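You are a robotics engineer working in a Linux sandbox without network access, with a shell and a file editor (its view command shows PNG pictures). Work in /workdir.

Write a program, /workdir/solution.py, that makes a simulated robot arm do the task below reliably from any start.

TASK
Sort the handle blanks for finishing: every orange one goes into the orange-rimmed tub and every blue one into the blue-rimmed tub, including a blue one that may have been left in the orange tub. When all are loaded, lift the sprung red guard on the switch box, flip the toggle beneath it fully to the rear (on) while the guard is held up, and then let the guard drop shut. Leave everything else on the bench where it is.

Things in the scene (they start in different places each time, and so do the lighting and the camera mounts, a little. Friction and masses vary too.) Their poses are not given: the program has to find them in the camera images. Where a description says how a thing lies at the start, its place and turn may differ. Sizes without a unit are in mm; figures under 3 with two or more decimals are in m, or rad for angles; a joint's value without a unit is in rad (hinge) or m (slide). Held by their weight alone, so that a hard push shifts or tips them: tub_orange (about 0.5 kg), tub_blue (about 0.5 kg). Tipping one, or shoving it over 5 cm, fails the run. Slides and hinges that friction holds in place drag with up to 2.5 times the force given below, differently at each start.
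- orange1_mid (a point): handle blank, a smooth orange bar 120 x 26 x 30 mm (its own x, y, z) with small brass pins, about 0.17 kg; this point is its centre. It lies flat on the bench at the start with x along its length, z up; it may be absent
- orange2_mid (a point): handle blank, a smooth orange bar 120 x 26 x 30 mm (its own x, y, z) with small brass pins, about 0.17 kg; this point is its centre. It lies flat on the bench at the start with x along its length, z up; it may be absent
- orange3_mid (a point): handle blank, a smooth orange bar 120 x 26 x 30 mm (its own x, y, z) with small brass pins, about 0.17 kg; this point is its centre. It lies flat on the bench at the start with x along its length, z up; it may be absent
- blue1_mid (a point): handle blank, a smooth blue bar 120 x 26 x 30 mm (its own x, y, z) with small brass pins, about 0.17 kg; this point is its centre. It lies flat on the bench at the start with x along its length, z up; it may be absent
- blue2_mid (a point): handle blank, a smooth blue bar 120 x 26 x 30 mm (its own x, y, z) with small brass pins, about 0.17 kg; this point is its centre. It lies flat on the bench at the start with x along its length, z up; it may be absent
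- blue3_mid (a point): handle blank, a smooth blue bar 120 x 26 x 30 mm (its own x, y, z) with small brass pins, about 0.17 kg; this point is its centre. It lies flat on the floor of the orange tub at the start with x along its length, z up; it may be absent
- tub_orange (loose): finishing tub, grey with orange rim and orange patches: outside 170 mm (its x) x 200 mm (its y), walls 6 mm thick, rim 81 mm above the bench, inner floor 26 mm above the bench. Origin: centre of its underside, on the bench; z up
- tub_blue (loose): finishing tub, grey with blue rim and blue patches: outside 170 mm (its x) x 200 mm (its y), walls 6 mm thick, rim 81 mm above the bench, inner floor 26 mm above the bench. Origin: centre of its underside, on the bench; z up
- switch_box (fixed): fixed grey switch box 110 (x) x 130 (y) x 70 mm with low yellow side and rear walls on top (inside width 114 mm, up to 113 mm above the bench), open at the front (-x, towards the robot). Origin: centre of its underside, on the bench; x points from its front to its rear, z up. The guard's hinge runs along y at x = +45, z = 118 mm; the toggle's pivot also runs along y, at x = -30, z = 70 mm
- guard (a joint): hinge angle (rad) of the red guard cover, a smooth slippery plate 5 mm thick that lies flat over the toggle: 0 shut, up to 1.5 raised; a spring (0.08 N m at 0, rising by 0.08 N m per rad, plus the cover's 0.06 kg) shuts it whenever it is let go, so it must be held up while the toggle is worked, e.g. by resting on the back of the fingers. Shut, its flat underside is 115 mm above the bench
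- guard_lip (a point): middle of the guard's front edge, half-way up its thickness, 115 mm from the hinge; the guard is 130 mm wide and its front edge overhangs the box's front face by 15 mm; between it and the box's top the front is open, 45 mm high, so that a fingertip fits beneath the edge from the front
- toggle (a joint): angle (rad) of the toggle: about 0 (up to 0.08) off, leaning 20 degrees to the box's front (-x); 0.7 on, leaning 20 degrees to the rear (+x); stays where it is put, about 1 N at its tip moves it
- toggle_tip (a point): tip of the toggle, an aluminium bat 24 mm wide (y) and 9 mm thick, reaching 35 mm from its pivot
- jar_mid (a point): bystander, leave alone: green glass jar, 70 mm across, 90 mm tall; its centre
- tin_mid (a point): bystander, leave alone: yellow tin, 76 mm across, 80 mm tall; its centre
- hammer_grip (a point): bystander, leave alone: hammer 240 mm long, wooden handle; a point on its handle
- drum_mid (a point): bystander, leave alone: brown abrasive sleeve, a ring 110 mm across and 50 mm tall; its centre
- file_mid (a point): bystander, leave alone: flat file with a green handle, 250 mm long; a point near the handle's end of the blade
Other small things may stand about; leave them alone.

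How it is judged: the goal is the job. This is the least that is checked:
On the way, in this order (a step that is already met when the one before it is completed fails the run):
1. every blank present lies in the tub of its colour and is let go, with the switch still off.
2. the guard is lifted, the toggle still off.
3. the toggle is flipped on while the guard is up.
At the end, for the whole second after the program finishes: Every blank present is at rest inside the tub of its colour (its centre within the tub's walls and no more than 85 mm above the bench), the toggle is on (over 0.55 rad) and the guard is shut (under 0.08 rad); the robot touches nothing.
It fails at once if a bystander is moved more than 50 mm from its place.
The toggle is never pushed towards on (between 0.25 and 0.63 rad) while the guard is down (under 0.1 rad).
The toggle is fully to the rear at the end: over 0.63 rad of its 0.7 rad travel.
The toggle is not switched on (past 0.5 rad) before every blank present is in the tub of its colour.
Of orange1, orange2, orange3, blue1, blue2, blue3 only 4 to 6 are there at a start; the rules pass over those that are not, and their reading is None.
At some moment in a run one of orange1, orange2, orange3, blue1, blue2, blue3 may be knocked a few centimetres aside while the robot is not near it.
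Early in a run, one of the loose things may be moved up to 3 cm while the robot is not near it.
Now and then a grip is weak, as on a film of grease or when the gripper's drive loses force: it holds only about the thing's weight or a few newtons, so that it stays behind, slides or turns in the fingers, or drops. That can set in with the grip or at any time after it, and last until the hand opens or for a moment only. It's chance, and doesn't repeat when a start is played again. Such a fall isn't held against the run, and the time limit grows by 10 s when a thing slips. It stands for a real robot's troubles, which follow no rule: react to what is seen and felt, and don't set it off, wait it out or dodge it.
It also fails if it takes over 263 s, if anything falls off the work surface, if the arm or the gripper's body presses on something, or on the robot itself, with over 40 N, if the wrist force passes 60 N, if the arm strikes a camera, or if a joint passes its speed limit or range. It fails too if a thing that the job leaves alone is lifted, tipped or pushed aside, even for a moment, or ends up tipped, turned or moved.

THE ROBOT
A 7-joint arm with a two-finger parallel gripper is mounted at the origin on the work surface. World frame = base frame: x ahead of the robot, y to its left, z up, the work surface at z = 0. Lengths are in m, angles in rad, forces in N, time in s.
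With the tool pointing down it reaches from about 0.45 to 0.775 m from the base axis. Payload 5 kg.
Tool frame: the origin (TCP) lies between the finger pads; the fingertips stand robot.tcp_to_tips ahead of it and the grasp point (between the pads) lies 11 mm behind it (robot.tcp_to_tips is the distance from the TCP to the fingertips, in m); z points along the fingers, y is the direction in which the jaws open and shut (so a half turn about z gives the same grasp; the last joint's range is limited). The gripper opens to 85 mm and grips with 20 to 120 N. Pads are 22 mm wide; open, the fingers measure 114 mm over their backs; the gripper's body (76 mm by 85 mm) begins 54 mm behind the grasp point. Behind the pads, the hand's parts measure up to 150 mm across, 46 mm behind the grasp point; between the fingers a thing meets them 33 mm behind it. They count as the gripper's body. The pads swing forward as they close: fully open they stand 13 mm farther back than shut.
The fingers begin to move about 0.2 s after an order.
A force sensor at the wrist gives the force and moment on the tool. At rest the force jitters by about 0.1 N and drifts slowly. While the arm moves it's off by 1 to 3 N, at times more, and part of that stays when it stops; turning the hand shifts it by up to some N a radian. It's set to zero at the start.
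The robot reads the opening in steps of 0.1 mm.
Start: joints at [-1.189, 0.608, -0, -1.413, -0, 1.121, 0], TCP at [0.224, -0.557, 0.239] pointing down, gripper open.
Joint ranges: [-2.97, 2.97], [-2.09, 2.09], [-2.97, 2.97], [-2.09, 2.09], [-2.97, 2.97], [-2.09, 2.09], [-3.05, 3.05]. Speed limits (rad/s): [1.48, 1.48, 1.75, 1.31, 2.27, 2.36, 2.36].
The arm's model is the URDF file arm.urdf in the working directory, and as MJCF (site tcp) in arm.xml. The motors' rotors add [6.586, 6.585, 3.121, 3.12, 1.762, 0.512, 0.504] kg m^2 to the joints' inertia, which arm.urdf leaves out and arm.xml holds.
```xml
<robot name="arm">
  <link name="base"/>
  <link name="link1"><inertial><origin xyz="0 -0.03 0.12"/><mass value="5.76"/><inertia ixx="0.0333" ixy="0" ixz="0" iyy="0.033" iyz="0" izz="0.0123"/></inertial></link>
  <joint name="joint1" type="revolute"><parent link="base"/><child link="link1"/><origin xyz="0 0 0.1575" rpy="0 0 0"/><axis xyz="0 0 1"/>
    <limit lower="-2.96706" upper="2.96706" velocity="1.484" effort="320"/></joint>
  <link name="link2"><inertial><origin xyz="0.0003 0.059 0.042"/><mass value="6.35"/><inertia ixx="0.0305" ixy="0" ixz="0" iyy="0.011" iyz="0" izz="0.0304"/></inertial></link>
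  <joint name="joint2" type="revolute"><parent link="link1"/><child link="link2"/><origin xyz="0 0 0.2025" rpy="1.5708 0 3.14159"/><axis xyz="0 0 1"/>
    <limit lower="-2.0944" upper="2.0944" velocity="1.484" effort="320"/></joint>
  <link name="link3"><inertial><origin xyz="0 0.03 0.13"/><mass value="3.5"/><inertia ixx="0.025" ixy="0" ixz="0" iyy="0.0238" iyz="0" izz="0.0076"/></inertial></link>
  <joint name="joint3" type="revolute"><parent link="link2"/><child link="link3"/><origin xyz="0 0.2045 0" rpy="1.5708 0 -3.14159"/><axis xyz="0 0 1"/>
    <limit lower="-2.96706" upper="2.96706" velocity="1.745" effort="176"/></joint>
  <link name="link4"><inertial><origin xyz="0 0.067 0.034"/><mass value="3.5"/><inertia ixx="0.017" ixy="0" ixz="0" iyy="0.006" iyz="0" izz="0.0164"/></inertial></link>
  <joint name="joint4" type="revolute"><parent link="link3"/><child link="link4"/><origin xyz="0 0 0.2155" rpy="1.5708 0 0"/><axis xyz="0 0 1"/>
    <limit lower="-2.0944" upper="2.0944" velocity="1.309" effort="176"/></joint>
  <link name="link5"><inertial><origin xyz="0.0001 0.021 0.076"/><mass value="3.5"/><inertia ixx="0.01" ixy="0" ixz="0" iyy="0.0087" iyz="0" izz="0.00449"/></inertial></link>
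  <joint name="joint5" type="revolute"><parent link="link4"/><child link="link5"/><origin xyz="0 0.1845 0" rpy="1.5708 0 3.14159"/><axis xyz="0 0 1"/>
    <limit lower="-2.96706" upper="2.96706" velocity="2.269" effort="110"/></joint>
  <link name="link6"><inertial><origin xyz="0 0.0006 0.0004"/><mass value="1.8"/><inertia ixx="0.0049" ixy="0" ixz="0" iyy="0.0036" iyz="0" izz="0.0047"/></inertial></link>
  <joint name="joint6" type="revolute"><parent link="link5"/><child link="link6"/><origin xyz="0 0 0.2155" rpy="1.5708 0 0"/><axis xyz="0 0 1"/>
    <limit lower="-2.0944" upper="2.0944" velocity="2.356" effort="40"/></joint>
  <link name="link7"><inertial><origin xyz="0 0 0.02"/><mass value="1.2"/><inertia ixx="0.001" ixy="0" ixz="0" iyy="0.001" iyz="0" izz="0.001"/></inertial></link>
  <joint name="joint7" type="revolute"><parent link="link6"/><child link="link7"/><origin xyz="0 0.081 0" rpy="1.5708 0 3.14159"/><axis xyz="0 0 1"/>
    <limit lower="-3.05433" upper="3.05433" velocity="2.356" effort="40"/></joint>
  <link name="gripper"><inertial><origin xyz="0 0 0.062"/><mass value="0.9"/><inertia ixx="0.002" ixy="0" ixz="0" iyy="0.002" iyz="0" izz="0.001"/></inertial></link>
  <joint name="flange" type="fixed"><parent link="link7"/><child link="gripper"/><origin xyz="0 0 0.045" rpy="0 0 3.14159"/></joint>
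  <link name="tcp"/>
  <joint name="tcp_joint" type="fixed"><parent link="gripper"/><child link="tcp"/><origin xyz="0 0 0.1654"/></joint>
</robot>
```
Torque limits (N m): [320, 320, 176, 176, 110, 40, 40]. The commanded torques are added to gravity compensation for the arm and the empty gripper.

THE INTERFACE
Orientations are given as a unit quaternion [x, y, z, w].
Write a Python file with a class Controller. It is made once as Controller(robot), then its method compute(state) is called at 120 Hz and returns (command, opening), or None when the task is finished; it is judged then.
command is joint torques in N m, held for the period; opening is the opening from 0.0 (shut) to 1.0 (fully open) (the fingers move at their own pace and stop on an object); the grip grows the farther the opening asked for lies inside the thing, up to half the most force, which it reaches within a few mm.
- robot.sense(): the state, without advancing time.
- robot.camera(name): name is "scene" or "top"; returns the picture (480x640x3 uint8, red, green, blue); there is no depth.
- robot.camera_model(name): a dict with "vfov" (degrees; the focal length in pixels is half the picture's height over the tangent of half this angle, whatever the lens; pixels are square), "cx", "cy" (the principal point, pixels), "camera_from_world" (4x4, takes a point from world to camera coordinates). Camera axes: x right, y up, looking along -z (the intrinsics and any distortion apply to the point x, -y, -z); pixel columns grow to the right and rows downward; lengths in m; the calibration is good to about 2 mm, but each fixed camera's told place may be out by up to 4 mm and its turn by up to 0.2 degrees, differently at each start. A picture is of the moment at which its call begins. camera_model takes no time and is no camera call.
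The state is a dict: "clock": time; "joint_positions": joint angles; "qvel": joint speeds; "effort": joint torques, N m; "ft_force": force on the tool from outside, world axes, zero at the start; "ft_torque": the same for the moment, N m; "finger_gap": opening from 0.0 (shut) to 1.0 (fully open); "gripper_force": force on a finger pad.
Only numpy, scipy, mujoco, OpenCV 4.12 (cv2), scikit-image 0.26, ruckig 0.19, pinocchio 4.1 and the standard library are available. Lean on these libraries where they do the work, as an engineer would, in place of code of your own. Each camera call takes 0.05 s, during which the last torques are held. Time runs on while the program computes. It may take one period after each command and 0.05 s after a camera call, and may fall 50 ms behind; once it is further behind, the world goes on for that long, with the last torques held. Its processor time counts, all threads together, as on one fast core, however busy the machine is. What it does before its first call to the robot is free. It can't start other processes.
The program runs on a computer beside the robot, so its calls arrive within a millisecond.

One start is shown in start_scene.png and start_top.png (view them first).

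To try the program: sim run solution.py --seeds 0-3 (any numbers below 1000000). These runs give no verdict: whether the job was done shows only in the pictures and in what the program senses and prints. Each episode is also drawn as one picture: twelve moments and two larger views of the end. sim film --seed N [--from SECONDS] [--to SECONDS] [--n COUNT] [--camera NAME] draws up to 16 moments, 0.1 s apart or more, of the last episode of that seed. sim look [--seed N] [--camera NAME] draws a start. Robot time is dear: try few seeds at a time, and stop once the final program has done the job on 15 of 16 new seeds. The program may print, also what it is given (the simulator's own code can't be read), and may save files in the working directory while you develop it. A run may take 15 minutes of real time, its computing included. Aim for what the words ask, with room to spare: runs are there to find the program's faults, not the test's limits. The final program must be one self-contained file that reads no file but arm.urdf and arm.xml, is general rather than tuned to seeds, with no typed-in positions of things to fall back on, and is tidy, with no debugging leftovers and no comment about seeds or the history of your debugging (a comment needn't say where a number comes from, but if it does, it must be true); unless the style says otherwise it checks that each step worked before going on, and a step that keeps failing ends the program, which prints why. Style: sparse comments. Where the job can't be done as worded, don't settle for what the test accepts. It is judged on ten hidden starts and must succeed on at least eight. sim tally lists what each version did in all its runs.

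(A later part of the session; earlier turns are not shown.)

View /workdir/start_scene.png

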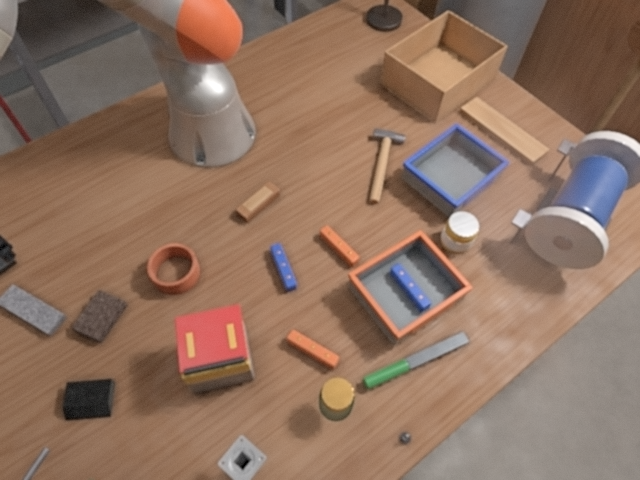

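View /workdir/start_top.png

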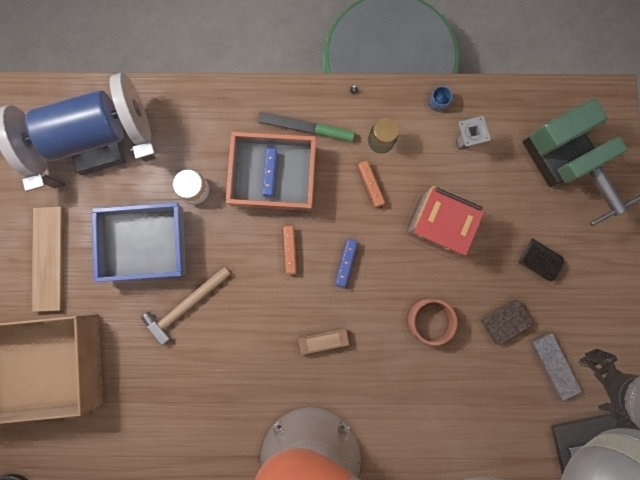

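```bash
cd /workdir; cat > solution.py <<'E'
"""Sort handle blanks into tubs by colour, then switch on the guarded toggle."""
from collections import Counter, deque
from dataclasses import dataclass, replace
from itertools import product

import cv2
import mujoco
import numpy as np
import ruckig
from scipy.interpolate import CubicSpline
from scipy.optimize import least_squares
from scipy.spatial import cKDTree
from scipy.spatial.transform import Rotation, Slerp
from scipy.special import expit

cv2.setNumThreads(1)

COLOURS = ("orange", "blue")
UP = np.array([0.0, 0.0, 1.0])
CORNERS = np.array(list(product((-1.0, 1.0), repeat=3)))

BLANK_HALF = np.array([0.060, 0.013, 0.015])
TUB_HALF = np.array([0.085, 0.100, 0.0405])
TUB_WALL, TUB_FLOOR, TUB_RIM = 0.006, 0.026, 0.081
BOX_HALF = np.array([0.070, 0.065, 0.061])  # bounds the guard's overhang too
HINGE_X, HINGE_Z = 0.045, 0.118
GUARD_LENGTH, GUARD_THICKNESS, GUARD_TOP = 0.115, 0.005, 0.120
RED_HALF, RED_X = np.array([0.056, 0.065, 0.0]), -0.014  # the guard's visible face
PIVOT_X, PIVOT_Z = -0.030, 0.070
TOGGLE_LENGTH, TOGGLE_THICKNESS, TOGGLE_LEAN = 0.035, 0.009, 0.35

STROKE, PAD_HALF = 0.085, 0.011
PICK_GAP = 0.046
TRAVEL_Z = 0.150
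REACH = (0.30, 0.85)
GRID = 0.004
GRID_X, GRID_Y = np.meshgrid(np.arange(0.18, 0.95, GRID), np.arange(-0.66, 0.76, GRID), indexing="ij")


class Failure(Exception):
    pass


def rot(axis, angle):
    return Rotation.from_euler(axis, angle).as_matrix()


def outward(yaw, point):
    """Of yaw and its half turn, the heading that points away from the robot."""
    bearing = np.arctan2(point[1], point[0])
    return bearing + (yaw - bearing + np.pi / 2) % np.pi - np.pi / 2


def tool_frame(yaw, tilt=0.0, roll=0.0):
    """Tool down, jaws across the heading; a positive tilt puts the fingertips ahead of the wrist."""
    return rot("ZYX", [yaw, -tilt, np.pi + roll])


@dataclass(eq=False)
class Block:
    colour: str
    centre: np.ndarray
    yaw: float
    half: np.ndarray
    slope: float = 0.0

    def __post_init__(self):
        self.frame = rot("ZY", [self.yaw, -self.slope])

    def world(self, points):
        return self.centre + np.asarray(points) @ self.frame.T

    def local(self, points):
        return (points - self.centre) @ self.frame

    def corners(self):
        return self.world(CORNERS * self.half)

    def top(self, grow=0.0):
        return self.world(CORNERS[1::2] * (self.half + [grow, grow, 0]))

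    def distance(self, points):
        d = np.abs(self.local(points)) - self.half
        return np.linalg.norm(np.maximum(d, 0), axis=-1) + np.minimum(d.max(axis=-1), 0)

    def covers(self, points, grow=0.0):
        return bool(np.all(np.abs(self.local(points))[..., :2] < self.half[:2] + grow))


def tub_walls(tub):
    walls = []
    for axis, side in product(np.eye(3)[:2], (-1, 1)):
        centre = tub.world(side * axis * (TUB_HALF - TUB_WALL / 2))
        walls.append(replace(tub, centre=centre, half=np.where(axis, TUB_WALL / 2, TUB_HALF)))
    return walls


# ---------------------------------------------------------------- vision

def ramp(value, low, high):
    return np.clip((value - low) / (high - low), 0, 1).astype(np.float32)


class View:
    """One picture, its camera and its soft colour masks."""

    def __init__(self, picture, model, shift):
        pose = np.asarray(model["camera_from_world"])
        self.axes = pose[:3, :3] * [[1], [-1], [-1]]
        self.eye = shift - pose[:3, :3].T @ pose[:3, 3]
        self.shape = picture.shape[:2]
        self.focal = self.shape[0] / 2 / np.tan(np.radians(model["vfov"]) / 2)
        self.principal = np.array([model["cx"], model["cy"]])

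        image = cv2.GaussianBlur(picture.astype(np.float32), (0, 0), 0.6) + 8
        bench = np.median(self.plan(image, 0.0)[::3, ::3], axis=(0, 1))
        image *= 150 / bench[0]
        bench *= 150 / bench[0]
        r, g, b = cv2.split(image)
        # Halfway between colour differences, which survive glare, and ratios, which survive shade.
        gain = np.sqrt(150 / np.maximum(r, b))
        red = ramp((np.minimum(r + b - 2 * g, r - g)) * gain, 35, 65)
        self.masks = {
            "red": red,
            "orange": ramp((r - g) * gain - (bench[0] - bench[1]), 8, 24) * (1 - red),
            "blue": ramp((b - np.maximum(r, g)) * gain, 10, 35),
        }
        tint = np.hypot(np.log(r / g * bench[1] / bench[0]), np.log(g / b * bench[2] / bench[1]))
        pale = picture[..., 1] > 1.25 * cv2.medianBlur(np.ascontiguousarray(picture[..., 1]), 41)
        self.not_bench = cv2.morphologyEx(np.uint8((tint > 0.11) | pale), cv2.MORPH_OPEN, np.ones((3, 3)))

    def project(self, points):
        seen = (points - self.eye) @ self.axes.T
        return (self.principal + self.focal * seen[..., :2] / seen[..., 2:])

    def at_height(self, point, z):
        """The point at height z on the same line of sight."""
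        return self.eye + (point - self.eye) * (z - self.eye[2]) / (point[2] - self.eye[2])

    def plan(self, image, z):
        """The image resampled on the horizontal grid at height z."""
        pixels = self.project(np.dstack([GRID_X, GRID_Y, np.full_like(GRID_X, z)]))
        return cv2.remap(image, np.float32(pixels), None, cv2.INTER_LINEAR)

    def outline(self, points):
        pixels = self.project(points)
        return pixels[cv2.convexHull(np.float32(pixels), returnPoints=False)[:, 0]]

    def region(self, points, grow=0):
        image = np.zeros(self.shape, np.uint8)
        cv2.fillConvexPoly(image, np.int32(self.outline(points) * 16), 1, shift=4)
        return cv2.dilate(image, np.ones((2 * grow + 1,) * 2)) > 0

    def render(self, points, pixels):
        """Soft silhouette of the points' convex hull at the given pixels."""
        outline = self.outline(points)
        normals = (np.roll(outline, -1, axis=0) - outline)[:, ::-1] * [-1, 1]
        normals /= np.linalg.norm(normals, axis=1, keepdims=True) + 1e-12
        depth = normals @ pixels.T - np.sum(normals * outline, axis=1)[:, None]
        return expit(depth.min(axis=0) / 0.6)

    def sample(self, colour, region):
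        rows, columns = np.nonzero(region)
        return self, np.column_stack([columns, rows]).astype(float), self.masks[colour][rows, columns]


def solid(view, block, pixels):
    return view.render(block.corners(), pixels)


def face(view, block, pixels):
    return view.render(block.top(), pixels)


def rim(view, tub, pixels):
    return view.render(tub.top(0.002), pixels) - view.render(tub.top(-TUB_WALL - 0.002), pixels)


def mismatch(block, draw, samples):
    return np.concatenate([draw(view, block, pixels) - seen for view, pixels, seen in samples])


def coverage(block, draw, sample):
    view, pixels, seen = sample
    drawn = draw(view, block, pixels)
    return drawn @ seen / (drawn.sum() + 10)


def fit(block, draw, samples, level=True):
    """Adjust a block's pose until its drawing matches the colour samples."""
    def moved(step):
        x, y, yaw, z, slope = np.pad(step, (0, 5 - len(step)))
        return replace(block, centre=block.centre + [x, y, z], yaw=block.yaw + yaw, slope=block.slope + slope)

    scale = np.array([0.004, 0.004, 0.06, 0.004, 0.06])[:3 if level else 5]
    return moved(least_squares(lambda step: mismatch(moved(step), draw, samples), 0 * scale,
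                               x_scale=scale, ftol=1e-3, max_nfev=15).x)


def match_rectangle(plan, half, band=np.inf, turns=24):
    """Per grid cell, the best contrast and heading of a rectangle, or of a band along its edge."""
    reach = int(np.hypot(*half[:2]) / GRID) + 4
    x, y = GRID * np.mgrid[-reach:reach + 1, -reach:reach + 1]
    scores = []
    for yaw in np.arange(turns) * np.pi / turns:
        c, s = np.cos(yaw), np.sin(yaw)
        depth = np.minimum(half[0] - abs(c * x + s * y), half[1] - abs(c * y - s * x))
        inside = (depth > 0) & (depth < band)
        around = (depth > -0.010) & (depth < band + 0.010) & ~inside
        scores.append(cv2.filter2D(plan, -1, np.float32(inside / inside.sum() - around / around.sum())))
    return np.max(scores, axis=0), np.argmax(scores, axis=0) * np.pi / turns


def peak(scores, yaws, z):
    radius = np.hypot(GRID_X, GRID_Y)
    scores = np.where((radius > REACH[0]) & (radius < REACH[1]), scores, 0)
    cell = np.unravel_index(scores.argmax(), scores.shape)
    point = np.array([GRID_X[cell], GRID_Y[cell], z])
    return scores[cell], point, outward(yaws[cell], point)


def find_tub(view, colour):
    plan = view.plan(view.masks[colour], TUB_RIM)
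    score, centre, yaw = peak(*match_rectangle(plan, TUB_HALF + 0.002, 0.010, 36), TUB_HALF[2])
    if score < 0.2:
        return None
    tub = Block(colour, centre, yaw, TUB_HALF)
    sample = view.sample(colour, view.region(tub.top(0.014)) & ~view.region(tub.top(-0.020)))
    tub = fit(tub, rim, [sample])
    return tub if coverage(tub, rim, sample) > 0.35 else None


def find_box(view):
    """The switch box, located by its shut guard."""
    score, centre, yaw = peak(*match_rectangle(view.plan(view.masks["red"], GUARD_TOP), RED_HALF), GUARD_TOP)
    if score < 0.5:
        return None
    guard = Block("red", centre, yaw, RED_HALF)
    edge = view.region(guard.top(0.014)) & ~view.region(guard.top(-0.012))
    guard = fit(guard, face, [view.sample("red", edge)])
    return Block("red", guard.world([-RED_X, 0, BOX_HALF[2] - GUARD_TOP]), guard.yaw, BOX_HALF)


def camera_shifts(top, scene):
    """Shifts that make the two cameras agree on the things of known height."""
    pairs = [(find_tub(top, c), find_tub(scene, c)) for c in COLOURS] + [(find_box(top), find_box(scene))]
    gaps = [b.centre - a.centre for a, b in pairs if a and b and np.linalg.norm(b.centre - a.centre) < 0.02]
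    gap = np.mean(gaps, axis=0) if gaps else np.zeros(3)
    return {"top": 0.42 * gap, "scene": -0.58 * gap}


class Bench:
    """What one pair of pictures shows, taken with the arm out of the way."""

    def __init__(self, top, scene):
        self.views = self.top, self.scene = top, scene
        self.tubs = {c: find_tub(top, c) or find_tub(scene, c) for c in COLOURS}
        self.box = find_box(top) or find_box(scene)
        if not (self.box and all(self.tubs.values())):
            raise Failure("cannot see both tubs and the shut guard")
        self.blanks = []
        for view, colour in product(self.views, COLOURS):
            self.detect(view, colour)
        for i, blank in enumerate(self.blanks):
            self.blanks[i] = self.refine(blank)
        self.clutter = self.find_clutter()

    def wall_pixels(self, view, tub):
        return view.region(tub.corners(), 2) & ~view.region(tub.top(-TUB_WALL - 0.006))

    def taken(self, view, colour, besides=None):
        """Pixels whose colour is explained by the tub or by another blank."""
        taken = self.wall_pixels(view, self.tubs[colour]) | view.region(self.box.top(), 2)
        for other in self.blanks:
            if other is not besides and other.colour == colour:
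                taken |= view.region(other.corners(), 1)
        return taken

    def blank_sample(self, view, blank, grow):
        hidden = view.region(self.box.corners(), 1)
        for tub in self.tubs.values():
            hidden |= self.wall_pixels(view, tub) if tub.covers(blank.centre) else view.region(tub.corners(), 2)
        for other in self.blanks:
            if other.colour != blank.colour:
                hidden |= view.region(other.corners())
        unknown = hidden & (view.masks[blank.colour] < 0.5) | self.taken(view, blank.colour, blank)
        return view.sample(blank.colour, view.region(blank.corners(), grow) & ~unknown)

    def detect(self, view, colour):
        free = view.masks[colour] * ~self.taken(view, colour)
        scores, yaws = match_rectangle(view.plan(free, BLANK_HALF[2]), BLANK_HALF + [0, 0.002, 0])
        for _ in range(8):
            score, centre, yaw = peak(scores, yaws, BLANK_HALF[2])
            if score < 0.3:
                return
            blank = Block(colour, centre, yaw, BLANK_HALF)
            scores[blank.distance(np.dstack([GRID_X, GRID_Y, 0 * GRID_X])) < 0.006] = 0
            in_tub = view.at_height(centre, TUB_FLOOR + BLANK_HALF[2])
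            if any(tub.covers(in_tub) for tub in self.tubs.values()):
                blank = replace(blank, centre=in_tub)
            sample = self.blank_sample(view, blank, 7)
            blank = fit(blank, solid, [sample])
            if self.plausible(view, blank):
                self.blanks.append(blank)

    def plausible(self, view, blank):
        _, pixels, seen = self.blank_sample(view, blank, 4)
        drawn = solid(view, blank, pixels)
        filled = drawn @ seen / (drawn.sum() + 1)
        spilt = (1 - drawn) @ seen / ((1 - drawn).sum() + 1)
        visible = drawn.sum() / cv2.contourArea(np.float32(view.outline(blank.corners())))
        twin = view is self.scene and any(
            other.colour == blank.colour and np.linalg.norm(other.centre - blank.centre) < 0.09 for other in self.blanks)
        return filled > 0.65 and filled - spilt > 0.45 and visible > 0.4 and not twin

    def refine(self, blank):
        """Fit in both pictures; a blank counts as raised or sloping only if that fits clearly better."""
        samples = [self.blank_sample(self.top, blank, 6), self.blank_sample(self.scene, blank, 28)]

        def cost(block):
            return np.sum(mismatch(block, solid, samples) ** 2)

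        level = fit(blank, solid, samples[:1])
        guesses = [replace(level, centre=self.top.at_height(level.centre, level.centre[2] + rise), slope=slope)
                   for rise, slope in product((0, 0.02, 0.04, 0.06, 0.08), (-0.5, 0, 0.5))]
        free = fit(min(guesses, key=cost), solid, samples, level=False)
        if free.centre[2] > level.centre[2] + 0.009 and cost(free) < cost(level) - 60:
            return free
        return level

    def find_clutter(self):
        """Points where both pictures show something that is not the bench or part of the job."""
        unknown = self.top.not_bench.copy()
        for block in [self.box, *self.tubs.values(), *self.blanks]:
            unknown[self.top.region(block.corners(), 4)] = 0
        points, filled = [], np.zeros(GRID_X.shape, bool)
        for z in np.arange(0.09, 0, -0.01):
            filled |= (self.top.plan(unknown, z) & self.scene.plan(self.scene.not_bench, z)) > 0
            points.append(np.column_stack([GRID_X[filled], GRID_Y[filled], np.full(filled.sum(), z)]))
        return cKDTree(np.vstack(points))

    def is_sorted(self, blank):
        ends = blank.world([[BLANK_HALF[0], 0, 0], [-BLANK_HALF[0], 0, 0]])
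        return self.tubs[blank.colour].covers(ends) and blank.centre[2] < TUB_RIM - 0.002

    def clearance(self, points, besides):
        """Least distance from each set of points to anything but the given blank."""
        blocks = [self.box] + [b for b in self.blanks if b is not besides]
        blocks += [wall for tub in self.tubs.values() for wall in tub_walls(tub)]
        middle = points.mean(axis=(0, 1))
        extent = np.linalg.norm(points - middle, axis=-1).max() + 0.02
        distances = [b.distance(points) for b in blocks if b.distance(middle) < extent]
        # Bystanders get a wider berth than the things that may be touched.
        distances.append(2 * self.clutter.query(points, distance_upper_bound=0.02)[0] - 0.016)
        return np.min(distances, axis=(0, 2))

    def has_moved(self, blank, scene):
        """Whether a newer scene picture, perhaps partly hidden by the hand, shows the blank elsewhere."""
        before = self.scene.masks[blank.colour]
        own = self.scene.region(blank.corners(), 1) & ~self.taken(self.scene, blank.colour, blank)
        now = scene.masks[blank.colour] * (own | (cv2.dilate(before, np.ones((3, 3))) < 0.3))
        lost = np.sum(np.maximum(before - now, 0)[own])
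        gained = np.sum((now > 0.6) & self.scene.region(blank.corners(), 25) & ~own)
        return min(lost, 2 * gained) > 0.1 * before[own].sum() + 10


# ---------------------------------------------------------------- planning

def hand_points(gap):
    """Points on the outside of the hand, in tool axes from the middle of the fingertips."""
    h = gap / 2
    behind = [0, 0.006, 0.047, 0.092, 0.105, 0.125]
    across = [h + 0.008, h + 0.0145, h + 0.032, 0.063 + 0.3 * h, 0.063 + 0.3 * h, 0.042]
    along = [PAD_HALF, PAD_HALF, 0.014, 0.019, 0.020, 0.038]
    points = [(x * PAD_HALF, y * h, 0) for x, y in product((-1, 1), repeat=2)]
    for z, x, y in product((0, 0.006, 0.016, 0.026, 0.036, 0.047, 0.058, 0.07, 0.08, 0.092, 0.105, 0.125),
                           (-1, 0, 1), (-1, -0.6, 0.6, 1)):
        if abs(y) == 1 or (x and z > 0.04):
            points.append((x * np.interp(z, behind, along), y * np.interp(z, behind, across), -z))
    return np.array(points)


@dataclass
class Grasp:
    blank: Block
    offset: np.ndarray  # of the fingertips, in the blank's frame
    tilt: float  # relative to the blank
    roll: float
    gap: float
    clearance: float = 0.0

    def pose(self):
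        return self.blank.world(self.offset), tool_frame(self.blank.yaw, self.blank.slope + self.tilt, self.roll)

    def merit(self):
        awkward = 0.12 * abs(self.offset[0]) + 0.012 * abs(self.tilt) + 0.02 * abs(self.roll)
        return min(self.clearance, 0.010) - awkward - 0.4 * (PICK_GAP - self.gap) - 0.5 * self.offset[2]


def plan_grasps(bench, blank):
    """Ways to take the blank, best first."""
    hands = {gap: hand_points(gap) for gap in (PICK_GAP, PICK_GAP - 0.008)}
    grasps = [Grasp(blank, np.array([along, 0, -0.004]), tilt, roll, gap) for along, tilt, roll, gap in product(
        np.linspace(-0.048, 0.048, 9), (0, -0.25, 0.25, -0.5, 0.5), (0, -0.15, 0.15, -0.3, 0.3), hands)]
    poses = [grasp.pose() for grasp in grasps]
    points = np.array([tips + hands[grasp.gap] @ frame.T for grasp, (tips, frame) in zip(grasps, poses)])
    floor = TUB_FLOOR if any(tub.covers(blank.centre) for tub in bench.tubs.values()) else 0.0
    for grasp, cloud in zip(grasps, points):
        rise = max(0.0, floor + 0.004 - cloud[:, 2].min())
        grasp.offset[2] += rise
        cloud[:, 2] += rise
    for grasp, clearance in zip(grasps, bench.clearance(points, blank)):
        grasp.clearance = clearance
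    return sorted(grasps, key=Grasp.merit, reverse=True)


def plan_places(bench, grasp):
    """The same grasp on the blank as it could lie in its tub, best first: sides, middle, then on top."""
    tub = bench.tubs[grasp.blank.colour]
    hand = hand_points(2 * BLANK_HALF[1] + 0.004)
    underside = np.array(list(product(np.linspace(-1, 1, 9), (-1, 1), (0,)))) * BLANK_HALF
    places, points, bonus = [], [], []
    for y, turn, layer in product(np.linspace(-0.054, 0.054, 37), (0, -0.15, 0.15, -0.3, 0.3), (0, 1)):
        centre = tub.world([0, y, TUB_FLOOR - TUB_HALF[2] + (1 + 2 * layer) * BLANK_HALF[2]])
        blank = replace(grasp.blank, centre=centre, yaw=tub.yaw + turn, slope=0.0)
        places.append(replace(grasp, blank=blank, roll=0.0))
        tips, frame = places[-1].pose()
        points.append(np.vstack([tips + hand @ frame.T, blank.world(underside)]))
        bonus.append((-0.008 - 0.05 * abs(y) if layer else 0.05 * abs(y)) - 0.01 * abs(turn))
    merit = np.minimum(bench.clearance(np.array(points), grasp.blank), 0.004) + bonus
    return [places[i] for i in np.argsort(-merit)]


# ---------------------------------------------------------------- motion

class Arm:
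    """Computed-torque servo. Its motions are generators that yield once per control period."""

    SPEED_LIMITS = np.array([1.48, 1.48, 1.75, 1.31, 2.27, 2.36, 2.36])
    ACCELERATION = 3.0
    KP, KD = 900.0, 54.0
    MOVING = [0, 1, 3, 4, 5, 6]  # the elbow is kept upright

    def __init__(self, robot):
        self.model = mujoco.MjModel.from_xml_path("arm.xml")
        self.model.opt.gravity[:] = 0
        self.model.opt.disableflags |= mujoco.mjtDisableBit.mjDSBL_CONSTRAINT
        self.data = mujoco.MjData(self.model)
        self.site = self.model.site("tcp").id
        self.model.site_pos[self.site, 2] += robot.tcp_to_tips  # all poses are of the shut fingertips
        self.state = robot.sense()
        self.home = np.array(self.state["joint_positions"])
        self.hold(self.home)
        self.opening = 1.0
        self.frozen = False
        self.torques = deque([np.zeros(7)], maxlen=24)
        self.forces = deque([np.zeros(3)], maxlen=12)

    @property
    def gap(self):
        return self.state["finger_gap"] * STROKE

    def force(self, samples=12):
        return np.mean(list(self.forces)[-samples:], axis=0)

    def observe(self, state):
        self.state = state
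        self.forces.append(np.array(state["ft_force"]))

    def hold(self, q):
        self.q, self.qd, self.qdd = np.array(q), np.zeros(7), np.zeros(7)

    def torque(self):
        if self.frozen:
            return np.mean(self.torques, axis=0)
        data = self.data
        data.qpos[:], data.qvel[:] = self.state["joint_positions"], self.qd
        data.qacc[:] = self.qdd + self.KP * (self.q - data.qpos) + self.KD * (self.qd - self.state["qvel"])
        mujoco.mj_inverse(self.model, data)
        self.torques.append(data.qfrc_inverse.copy())
        return self.torques[-1]

    def pose(self, q=None):
        self.data.qpos[:] = self.q if q is None else q
        mujoco.mj_kinematics(self.model, self.data)
        return self.data.site_xpos[self.site].copy(), self.data.site_xmat[self.site].reshape(3, 3).copy()

    def solve(self, tips, frame, start=None):
        """Joint angles for a pose, or None if it is out of reach."""
        q = np.r_[np.arctan2(tips[1], tips[0]), self.home[1:]] if start is None else start.copy()
        jacobian = np.zeros((6, 7))
        for _ in range(40):
            at, axes = self.pose(q)
            error = np.r_[tips - at, Rotation.from_matrix(frame @ axes.T).as_rotvec()]
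            if np.abs(error).max() < 1e-6:
                return q if np.all(np.abs(q) < self.model.jnt_range[:, 1] - 0.025) else None
            mujoco.mj_comPos(self.model, self.data)
            mujoco.mj_jacSite(self.model, self.data, jacobian[:3], jacobian[3:], self.site)
            step = np.linalg.lstsq(jacobian[:, self.MOVING], error, rcond=1e-4)[0]
            q[self.MOVING] += step / max(1.0, np.abs(step).max() / 0.4)
        return None

    def wait(self, seconds):
        end = self.state["clock"] + seconds
        while self.state["clock"] < end:
            yield

    def think(self, job):
        """Run a long computation at rest, under a steady torque that can safely be held."""
        yield from self.wait(0.35)
        self.frozen = True
        yield
        result = job()
        yield
        yield
        self.frozen = False
        self.hold(self.state["joint_positions"])
        return result

    def run(self, joints, rate, stop=None, pace=1.0):
        """Follow a spline through joint angles at up to `rate` paths a second. True if stopped early."""
        knots = np.linspace(0, 1, len(joints))
        path = CubicSpline(knots, joints)
        slopes = np.abs(path(knots, 1)).max(axis=0) + 1e-4
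        bend = np.abs(path(knots, 2)).max() + 1e-4
        request, timing = ruckig.InputParameter(1), ruckig.Trajectory(1)
        request.current_position, request.target_position = [0.0], [1.0]
        request.max_velocity = [min(rate, 0.75 * pace * np.min(self.SPEED_LIMITS / slopes),
                                    np.sqrt(self.ACCELERATION / bend))]
        request.max_acceleration = [pace * self.ACCELERATION / slopes.max()]
        request.max_jerk = [5 * request.max_acceleration[0]]
        ruckig.Ruckig(1).calculate(request, timing)
        yield
        start = self.state["clock"]
        while (t := self.state["clock"] - start) < timing.duration:
            if stop and stop():
                self.hold(self.state["joint_positions"] - 0.015 * self.qd)
                return True
            (s,), (v,), (a,) = timing.at_time(t)
            self.q, self.qd, self.qdd = path(s), path(s, 1) * v, path(s, 1) * a + path(s, 2) * v * v
            yield
        self.hold(joints[-1])
        return False

    def swing(self, q, stop=None, pace=1.0):
        if q is None:
            raise Failure("a pose is out of reach")
        return (yield from self.run([self.q, q], np.inf, stop, pace))

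    def follow(self, poses, speed, limit=None):
        """Pass through evenly spaced poses. True if stopped by a change in force above the limit."""
        joints = [self.q]
        for tips, frame in poses:
            joints.append(self.solve(tips, frame, joints[-1]))
            if joints[-1] is None:
                raise Failure("a path leaves the arm's reach")
        length = np.linalg.norm(np.diff([self.pose()[0]] + [tips for tips, _ in poses], axis=0), axis=1).sum()
        rest = self.force()
        stop = limit and (lambda: np.linalg.norm(self.force(2) - rest) > limit)
        return (yield from self.run(joints, speed / max(length, 1e-4), stop))

    def line(self, tips, frame, speed, limit=None):
        at, axes = self.pose()
        steps = np.linspace(0, 1, 9)[1:]
        frames = Slerp([0, 1], Rotation.from_matrix([axes, frame]))(steps).as_matrix()
        return (yield from self.follow([(at + s * (tips - at), f) for s, f in zip(steps, frames)], speed, limit))

    def rise(self, speed=0.2, limit=None):
        return (yield from self.line(*above(*self.pose()), speed, limit))

    def grip(self, gap):
        self.opening = float(np.clip(gap / STROKE, 0, 1))
        yield from self.wait(0.25)
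        for _ in range(12):
            before = self.gap
            yield from self.wait(0.1)
            if abs(self.gap - before) < 0.0003:
                return


def above(tips, frame):
    """The pose drawn back along the fingers to travel height."""
    return tips + frame[:, 2] * max(TRAVEL_Z - tips[2], 0) / frame[2, 2], frame


# ---------------------------------------------------------------- the job

class Controller:
    MAX_SETBACKS = 8

    def __init__(self, robot):
        self.robot = robot
        self.arm = Arm(robot)
        self.shifts = {"top": np.zeros(3), "scene": np.zeros(3)}
        self.steps = self.job()

    def compute(self, state):
        self.arm.observe(state)
        try:
            next(self.steps)
        except StopIteration:
            return None
        except Failure as failure:
            self.say(f"giving up: {failure}")
            return None
        return self.arm.torque(), self.arm.opening

    def say(self, text):
        print(f"{self.arm.state['clock']:6.1f} s  {text}")

    def view(self, name):
        return View(self.robot.camera(name), self.robot.camera_model(name), self.shifts[name])

    def survey(self):
        yield from self.arm.swing(self.arm.home)
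        return (yield from self.arm.think(lambda: Bench(self.view("top"), self.view("scene"))))

    def job(self):
        self.shifts = yield from self.arm.think(lambda: camera_shifts(self.view("top"), self.view("scene")))
        bench = yield from self.sort()
        yield from self.switch_on(bench.box)
        self.say("done: blanks sorted, toggle on, guard shut")

    def sort(self):
        known, fewest, setbacks, recheck = Counter(), np.inf, 0, True
        while True:
            bench = yield from self.survey()
            seen = Counter(blank.colour for blank in bench.blanks)
            known |= seen
            left = [blank for blank in bench.blanks if not bench.is_sorted(blank)]
            stacked = Counter(blank.colour for blank in bench.blanks
                              if blank not in left and blank.centre[2] > TUB_FLOOR + 2 * BLANK_HALF[2])
            missing = (known - seen - stacked).total()
            if not left and not missing:
                self.say(f"in their tubs: {known['orange']} orange, {known['blue']} blue")
                return bench
            setbacks += len(left) + missing >= fewest
            fewest = min(fewest, len(left) + missing)
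            if setbacks > self.MAX_SETBACKS:
                raise Failure(f"after repeated tries, {len(left)} blanks are unsorted and {missing} out of sight")
            if not left:
                continue
            grasp, place = yield from self.arm.think(lambda: self.choose(bench, left))
            self.arm.opening = grasp.gap / STROKE
            yield from self.arm.swing(self.arm.solve(*above(*grasp.pose())))
            if recheck and (yield from self.arm.think(lambda: bench.has_moved(grasp.blank, self.view("scene")))):
                self.say("the blank seems to have moved; looking again")
                recheck = False
                continue
            recheck = True
            if (yield from self.pick(grasp)):
                yield from self.put(place, bench.tubs[grasp.blank.colour])
            yield from self.arm.rise()

    def reachable(self, grasp):
        pose = grasp.pose()
        return self.arm.solve(*pose) is not None and self.arm.solve(*above(*pose)) is not None

    def choose(self, bench, blanks):
        """The next grasp and its place. High blanks go first, so a wrong one leaves a tub before it fills."""
        options = []
        for blank in sorted(blanks, key=lambda b: -b.centre[2]):
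            for grasp in filter(self.reachable, plan_grasps(bench, blank)):
                place = next(filter(self.reachable, plan_places(bench, grasp)[:20]), None)
                if place:
                    options.append((grasp, place))
                    break
            if options and options[-1][0].merit() > 0.008:
                break
        if not options:
            raise Failure("the remaining blanks are out of reach")
        return max(options, key=lambda option: option[0].merit())

    def dropped(self):
        return self.arm.gap < 1.5 * BLANK_HALF[1]

    def pick(self, grasp):
        arm = self.arm
        tips, frame = grasp.pose()
        blocked = yield from arm.line(tips, frame, 0.05, limit=8)
        if blocked and arm.pose()[0][2] > tips[2] + 0.008:
            self.say("the fingers met something on the way down")
            return False
        yield from arm.grip(0)
        if self.dropped() or arm.gap > 2 * BLANK_HALF[2] + 0.006:
            self.say("the fingers did not close squarely on the blank")
            yield from arm.grip(grasp.gap)
            return False
        snagged = yield from arm.rise(0.12, limit=20)
        if self.dropped():
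            self.say("the blank slipped while being lifted")
            return False
        if snagged:
            self.say("the blank caught on something")
            yield from arm.line(tips, frame, 0.03, limit=25)
            yield from arm.grip(grasp.gap)
        return not snagged

    def put(self, place, tub):
        arm = self.arm
        tips, frame = place.pose()
        yield from arm.swing(arm.solve(*above(tips, frame)), stop=None, pace=0.6)
        if self.dropped():
            self.say("the blank fell on the way to its tub")
            return
        now = yield from arm.think(lambda: find_tub(self.view("scene"), tub.colour))
        if now and 0.007 < np.linalg.norm(now.centre - tub.centre) < 0.05:
            self.say("the tub has moved; following it")
            tips, frame = now.world(tub.local(tips)), now.frame @ tub.frame.T @ frame
            yield from arm.line(*above(tips, frame), 0.1)
        if not (yield from arm.line(tips + 0.005 * UP, frame, 0.05, limit=10)):
            yield from arm.line(tips - 0.003 * UP, frame, 0.015, limit=4)
        if self.dropped():
            self.say("the blank fell over its tub")
            return
        yield from arm.grip(arm.gap + 0.007)

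    def switch_on(self, box):
        arm = self.arm
        arm.opening = 0.0
        for _ in range(3):
            switch = Switch(arm, box)
            problem = yield from switch.operate()
            yield from switch.withdraw()
            yield from arm.swing(arm.home)
            shut = yield from arm.think(lambda: find_box(self.view("top")))
            if not shut or np.linalg.norm(shut.centre - box.centre) > 0.005:
                raise Failure("the guard did not drop shut")
            if not problem:
                return
            self.say(problem)
        raise Failure("the toggle could not be switched on")


class Switch:
    """Works the guard and toggle with the flat side of the shut fingers, in the box's x-z plane."""

    LIP_X = HINGE_X - GUARD_LENGTH
    FRONT_X = LIP_X - 0.014
    PUSH_Z = PIVOT_Z + 0.024
    HOOK = 0.020  # length of finger under the lip

    def __init__(self, arm, box):
        self.arm = arm
        self.yaw, self.ahead = box.yaw, box.frame[:, 0]
        self.origin = box.centre * [1, 1, 0]

    def pose(self, x, z, tilt=0.0):
        """The tool pose that puts the leading edge of the fingertips at (x, z)."""
        frame = tool_frame(self.yaw, tilt)
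        return self.origin + x * self.ahead + z * UP - PAD_HALF * frame[:, 0], frame

    def edge(self):
        tips, frame = self.arm.pose(self.arm.state["joint_positions"])
        edge = tips + PAD_HALF * frame[:, 0] - self.origin
        return edge @ self.ahead, edge[2]

    @staticmethod
    def underside(angle, radius=GUARD_LENGTH):
        c, s = np.cos(angle), np.sin(angle)
        return HINGE_X - radius * c - GUARD_THICKNESS / 2 * s, HINGE_Z + radius * s - GUARD_THICKNESS / 2 * c

    def hooked(self, angle, tilt, standoff=0.0):
        x, z = self.underside(angle)
        return self.pose(x + self.HOOK * np.sin(tilt) - standoff, z - self.HOOK * np.cos(tilt), tilt)

    def operate(self):
        """Returns what went wrong, or None."""
        return (yield from self.touch_lip()) or (yield from self.lift_guard()) or (yield from self.push_toggle())

    def touch_lip(self):
        """The toggle's throw needs the box's place more exactly than the cameras give it."""
        arm, z = self.arm, HINGE_Z - 0.014
        yield from arm.swing(arm.solve(*self.pose(self.FRONT_X, TRAVEL_Z + 0.01)))
        if (yield from arm.line(*self.pose(self.FRONT_X, z), 0.04, limit=8)):
            return "something is in the way in front of the guard"
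        yield from arm.wait(0.2)
        if not (yield from arm.line(*self.pose(self.LIP_X + 0.010, z), 0.008, limit=3)):
            return "the guard's edge was not felt"
        self.origin = self.origin + (self.edge()[0] - self.LIP_X) * self.ahead
        yield from arm.line(*self.pose(self.LIP_X - 0.006, z), 0.05)
        return None

    def lift_guard(self):
        arm = self.arm
        tilts = [t for t in np.arange(0.42, 0.2, -0.02) if arm.solve(*self.hooked(0, t, 0.010)) is not None]
        if not tilts:
            return "the guard's edge is too near the robot to get under"
        yield from arm.line(*self.hooked(0, tilts[0], 0.006), 0.05, limit=15)
        yield from arm.line(*self.hooked(0, tilts[0], 0.002), 0.02, limit=15)
        raised, top_tilt = 1.25, 0.48
        arc = [self.hooked(s * (np.pi / 2 - top_tilt), tilts[0] + s * s * (top_tilt - tilts[0]), 0.002 * (1 - s))
               for s in np.linspace(0, 1, 13)[1:]]
        # The guard rides on the fingertips while they slide in, so that its lip clears the knuckles.
        before = PIVOT_X - TOGGLE_LENGTH * np.sin(TOGGLE_LEAN) - 0.010
        inward = [self.pose(*self.underside(raised, GUARD_LENGTH - self.HOOK), top_tilt),
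                  self.pose(*self.underside(raised, 0.055), top_tilt),
                  self.pose(before, HINGE_Z), self.pose(before, self.PUSH_Z)]
        if (yield from arm.follow(arc, 0.05, limit=15)):
            return "the guard jammed while being lifted"
        for pose in inward:
            if (yield from arm.line(*pose, 0.04, limit=15)):
                return "the fingers jammed under the guard"
        return None

    def push_toggle(self):
        arm = self.arm
        on = PIVOT_X + (self.PUSH_Z - PIVOT_Z) * np.tan(TOGGLE_LEAN) - TOGGLE_THICKNESS / 2 / np.cos(TOGGLE_LEAN)
        yield from arm.wait(0.3)
        stopped = yield from arm.line(*self.pose(on + 0.003, self.PUSH_Z), 0.010, limit=8)
        if not stopped or self.edge()[0] < on - 0.0012:
            return "the toggle's rear stop was not felt where it should be"
        return None

    def withdraw(self):
        """Back out, so that the guard slides down the fingers and drops shut."""
        yield from self.arm.line(*self.pose(self.FRONT_X, self.edge()[1]), 0.03)
        yield from self.arm.line(*self.pose(self.FRONT_X, TRAVEL_Z + 0.03), 0.1)
E
cat > vt.py <<'E'
import pickle,glob,cv2,numpy as np,time,sys
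import solution as S
np.set_printoptions(precision=3,suppress=True,linewidth=200)
def draw(b,ims):
    out=[]
    for v,im in zip(b.views,ims):
        im=cv2.resize(im[...,::-1],None,fx=2,fy=2,interpolation=cv2.INTER_CUBIC)
        if v is b.top:
            for p in b.clutter.data[::-1][::3]:
                u=v.project(p*[1,1,0])*2; cv2.circle(im,(int(u[0]),int(u[1])),0,(255,int(p[2]*2800),255))
        for pts in [k.corners() for k in b.blanks]+[t.top() for t in b.tubs.values()]+[b.box.top()]:
            cv2.polylines(im,[np.int32((v.outline(pts)*2+.5)*16)],True,(0,255,0),1,cv2.LINE_AA,4)
        out.append(im[100:850,120:1080])
    return np.hstack(out)
class R:
    tcp_to_tips=.008
    def sense(s): return dict(joint_positions=[-1.189,.608,0,-1.413,0,1.121,0])
if __name__=='__main__':
  c=S.Controller(R()); print(c.arm.pose()); outs=[]
  for f in sorted(glob.glob('data/g*.pkl')):
    d=pickle.load(open(f,'rb')); t=time.time()
    V=[S.View(*d[n],np.zeros(3)) for n in ('top','scene')]
    sh=S.camera_shifts(*V); t1=time.time()
    print([ (1e3*(g(V[1]).centre-g(V[0]).centre)[:2].round(4),round(g(V[1]).yaw-g(V[0]).yaw,3).item()) if g(V[1]) else None for g in (lambda v:S.find_tub(v,'orange'),lambda v:S.find_tub(v,'blue'),S.find_box)]);t2=time.time()
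    b=S.Bench(*[S.View(*d[n],sh[n]) for n in ('top','scene')]); t3=time.time()
    g,p=c.choose(b,b.blanks)
    print('t %.2f %.2f %.2f'%(t1-t,t3-t2,time.time()-t3),'box r %.3f rel yaw %.2f'%(np.hypot(*b.box.centre[:2]),b.box.yaw-np.arctan2(b.box.centre[1],b.box.centre[0])),[t.centre for t in b.tubs.values()])
    for k in b.blanks:
        g=S.plan_grasps(b,k)[0]; print('   ',k.colour,k.centre,'%.2f %.2f'%(k.yaw,k.slope),'cov',[round(float(S.coverage(k,S.solid,b.blank_sample(v,k,4))),2) for v in b.views],g.offset,g.tilt,g.roll,g.gap,'%.4f'%g.clearance)
    outs.append(draw(b,[d['top'][0],d['scene'][0]]))
  cv2.imwrite('pics/z.png',np.vstack([outs[1],outs[4]]))
E
python vt.py
```

View /workdir/pics/z.png

```text
(array([ 0.224, -0.557,  0.231]), array([[ 0.373, -0.928, -0.   ],
       [-0.928, -0.373,  0.   ],
       [-0.   , -0.   , -1.   ]]))
[(array([ 3.8, -1.3]), 0.001), (array([ 4.3, -3.7]), 0.008), (array([0.7, 1.8]), 0.008)]
t 0.58 0.91 0.08 box r 0.668 rel yaw 0.16 [array([0.7  , 0.041, 0.041]), array([0.506, 0.394, 0.041])]
    orange [0.426 0.088 0.015] -0.22 0.00 cov [0.86, 0.89] [ 0.     0.    -0.004] 0 0 0.038 0.0080
    orange [ 0.484 -0.065  0.015] 0.10 0.00 cov [0.86, 0.85] [ 0.     0.    -0.004] 0 0 0.046 0.0124
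    orange [0.411 0.157 0.015] -0.34 0.00 cov [0.87, 0.91] [ 0.     0.    -0.004] 0 0 0.046 0.0080
    blue [ 0.504 -0.133  0.015] 0.10 0.00 cov [0.8, 0.7] [ 0.     0.    -0.004] 0 0 0.046 0.0124
    blue [ 0.649 -0.176  0.015] -0.36 0.00 cov [0.79, 0.76] [ 0.     0.    -0.004] 0 0 0.046 0.0531
    blue [0.703 0.033 0.052] -0.07 0.16 cov [0.88, 0.85] [ 0.     0.    -0.004] 0 0 0.046 0.0327
    orange [ 0.422 -0.338  0.015] -1.54 0.00 cov [0.12, 0.68] [ 0.     0.    -0.004] 0 0 0.046 -0.0137
[(array([ 9.7, -6.3]), 0.003), (array([ 8.1, -5.6]), 0.006), (array([ 6.6, -4. ]), 0.006)]
t 0.58 0.88 0.09 box r 0.681 rel yaw 0.13 [array([ 0.676, -0.002,  0.041]), array([0.519, 0.368, 0.041])]
    orange [0.474 0.208 0.015] -0.09 0.00 cov [0.91, 0.82] [ 0.     0.    -0.004] 0 0.15 0.046 0.0084
    orange [ 0.502 -0.143  0.015] 0.16 0.00 cov [0.93, 0.88] [-0.024  0.    -0.004] 0 0 0.046 0.0104
    orange [ 0.604 -0.182  0.015] 0.15 0.00 cov [0.91, 0.88] [ 0.     0.    -0.004] 0 -0.15 0.046 -0.0024
    blue [0.445 0.015 0.015] 0.21 0.00 cov [0.89, 0.63] [ 0.     0.    -0.004] 0 0 0.046 0.0242
    blue [ 0.46  -0.074  0.015] -0.21 0.00 cov [0.86, 0.67] [ 0.     0.    -0.004] 0 0 0.046 0.0166
    blue [ 0.686 -0.02   0.041] -0.02 0.00 cov [0.94, 0.88] [ 0.     0.    -0.004] 0 0 0.046 0.0212
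[(array([ 4.3, -2.6]), 0.009), (array([ 2.2, -1.1]), 0.014), (array([-0.2,  0.1]), -0.0)]
t 0.54 0.89 0.07 box r 0.642 rel yaw -0.07 [array([0.678, 0.075, 0.041]), array([0.562, 0.398, 0.041])]
    orange [0.495 0.108 0.015] 0.36 0.00 cov [0.84, 0.44] [ 0.     0.    -0.004] 0 0 0.046 0.0492
    orange [ 0.478 -0.117  0.015] -0.28 0.00 cov [0.85, 0.72] [ 0.     0.    -0.004] 0 0 0.046 0.0469
    orange [ 0.68  -0.194  0.015] 0.24 0.00 cov [0.85, 0.7] [ 0.     0.    -0.004] 0 0 0.046 0.0855
    blue [ 0.474 -0.008  0.015] 0.01 0.00 cov [0.87, 0.53] [ 0.     0.    -0.004] 0 0 0.046 0.0406
    blue [0.468 0.217 0.015] 0.07 0.00 cov [0.8, 0.39] [ 0.     0.    -0.004] 0 0 0.046 0.0246
    blue [0.676 0.09  0.052] -0.03 0.17 cov [0.92, 0.68] [ 0.     0.    -0.004] 0 0 0.046 0.0243
[(array([-1.6, -0.8]), 0.001), (array([-2.8,  0.9]), 0.006), (array([-5. ,  1.8]), -0.003)]
t 0.55 0.81 0.08 box r 0.688 rel yaw -0.02 [array([0.69 , 0.083, 0.041]), array([0.522, 0.335, 0.041])]
    orange [0.502 0.026 0.015] 0.36 0.00 cov [0.79, 0.82] [ 0.     0.    -0.004] 0 0 0.046 0.0588
    orange [ 0.42  -0.147  0.015] -0.19 0.00 cov [0.77, 0.84] [-0.024  0.    -0.004] 0 0 0.046 0.0177
    orange [0.45  0.192 0.015] 0.05 0.00 cov [0.69, 0.83] [ 0.     0.    -0.002] 0 0.3 0.046 0.0092
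    blue [ 0.615 -0.126  0.015] -0.30 0.00 cov [0.82, 0.79] [ 0.     0.    -0.004] 0 0 0.046 0.0490
    blue [0.693 0.085 0.041] -0.03 0.00 cov [0.9, 0.82] [ 0.     0.    -0.004] 0 0 0.046 0.0352
[(array([ 8.3, -6.3]), 0.059), (array([ 3. , -6.4]), -0.008), (array([ 1.2, -3.6]), 0.002)]
t 0.55 0.81 0.08 box r 0.661 rel yaw -0.08 [array([0.541, 0.348, 0.041]), array([0.586, 0.113, 0.041])]
    orange [0.409 0.1   0.015] 0.02 0.00 cov [0.88, 0.77] [ 0.     0.    -0.004] 0 0 0.046 0.0683
    orange [ 0.663 -0.125  0.025] 0.32 -0.01 cov [0.88, 0.84] [ 0.     0.    -0.004] 0 0 0.046 0.0671
    blue [ 0.447 -0.146  0.027] -0.02 0.22 cov [0.81, 0.81] [ 0.     0.    -0.004] 0 0 0.046 0.1065
    blue [0.538 0.363 0.041] -0.20 0.00 cov [0.9, 0.59] [ 0.     0.    -0.004] 0 0 0.046 0.0229
[(array([ 5.4, -1.7]), 0.002), (array([ 2.5, -0.4]), 0.008), (array([ 2.5, -2.5]), 0.0)]
t 0.55 0.80 0.07 box r 0.654 rel yaw 0.17 [array([0.67 , 0.116, 0.041]), array([0.511, 0.411, 0.041])]
    orange [ 0.485 -0.065  0.015] 0.19 0.00 cov [0.86, 0.87] [ 0.     0.    -0.004] 0 0 0.046 0.0405
    orange [ 0.484 -0.17   0.015] -0.28 0.00 cov [0.88, 0.91] [ 0.     0.    -0.004] 0 0 0.046 0.0355
    orange [0.481 0.071 0.015] -0.34 0.00 cov [0.88, 0.91] [ 0.     0.    -0.004] 0 0 0.046 0.0554
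    blue [0.434 0.189 0.015] -0.02 0.00 cov [0.77, 0.61] [ 0.     0.    -0.004] 0 0 0.046 0.0399
    blue [0.671 0.111 0.05 ] -0.07 0.13 cov [0.91, 0.88] [ 0.     0.    -0.004] 0 0 0.046 0.0364
[(array([ 1.4, -2.2]), 0.007), (array([ 1.6, -1.2]), 0.003), (array([-1.6, -0.6]), 0.007)]
t 0.54 0.85 0.07 box r 0.643 rel yaw 0.08 [array([0.492, 0.393, 0.041]), array([0.706, 0.076, 0.041])]
    orange [0.493 0.049 0.015] 0.25 0.00 cov [0.86, 0.81] [ 0.     0.    -0.004] 0 0 0.046 0.0694
    orange [ 0.597 -0.121  0.015] -0.18 0.00 cov [0.83, 0.85] [ 0.     0.    -0.004] 0 0 0.046 0.0091
    orange [ 0.516 -0.192  0.015] 0.37 0.00 cov [0.68, 0.72] [ 0.036  0.    -0.004] 0 0 0.046 0.0100
    blue [0.473 0.184 0.015] -0.07 0.00 cov [0.72, 0.58] [ 0.     0.    -0.004] 0 0 0.046 0.0441
    blue [0.494 0.415 0.041] 0.05 0.00 cov [0.87, 0.79] [ 0.     0.    -0.004] 0 0 0.046 0.0162
Traceback (most recent call last):
  File "/workdir/vt.py", line 24, in <module>
    print([ (1e3*(g(V[1]).centre-g(V[0]).centre)[:2].round(4),round(g(V[1]).yaw-g(V[0]).yaw,3).item()) if g(V[1]) else None for g in (lambda v:S.find_tub(v,'orange'),lambda v:S.find_tub(v,'blue'),S.find_box)]);t2=time.time()
                                 ^^^^^^^^^^^^^^
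AttributeError: 'NoneType' object has no attribute 'centre'
```

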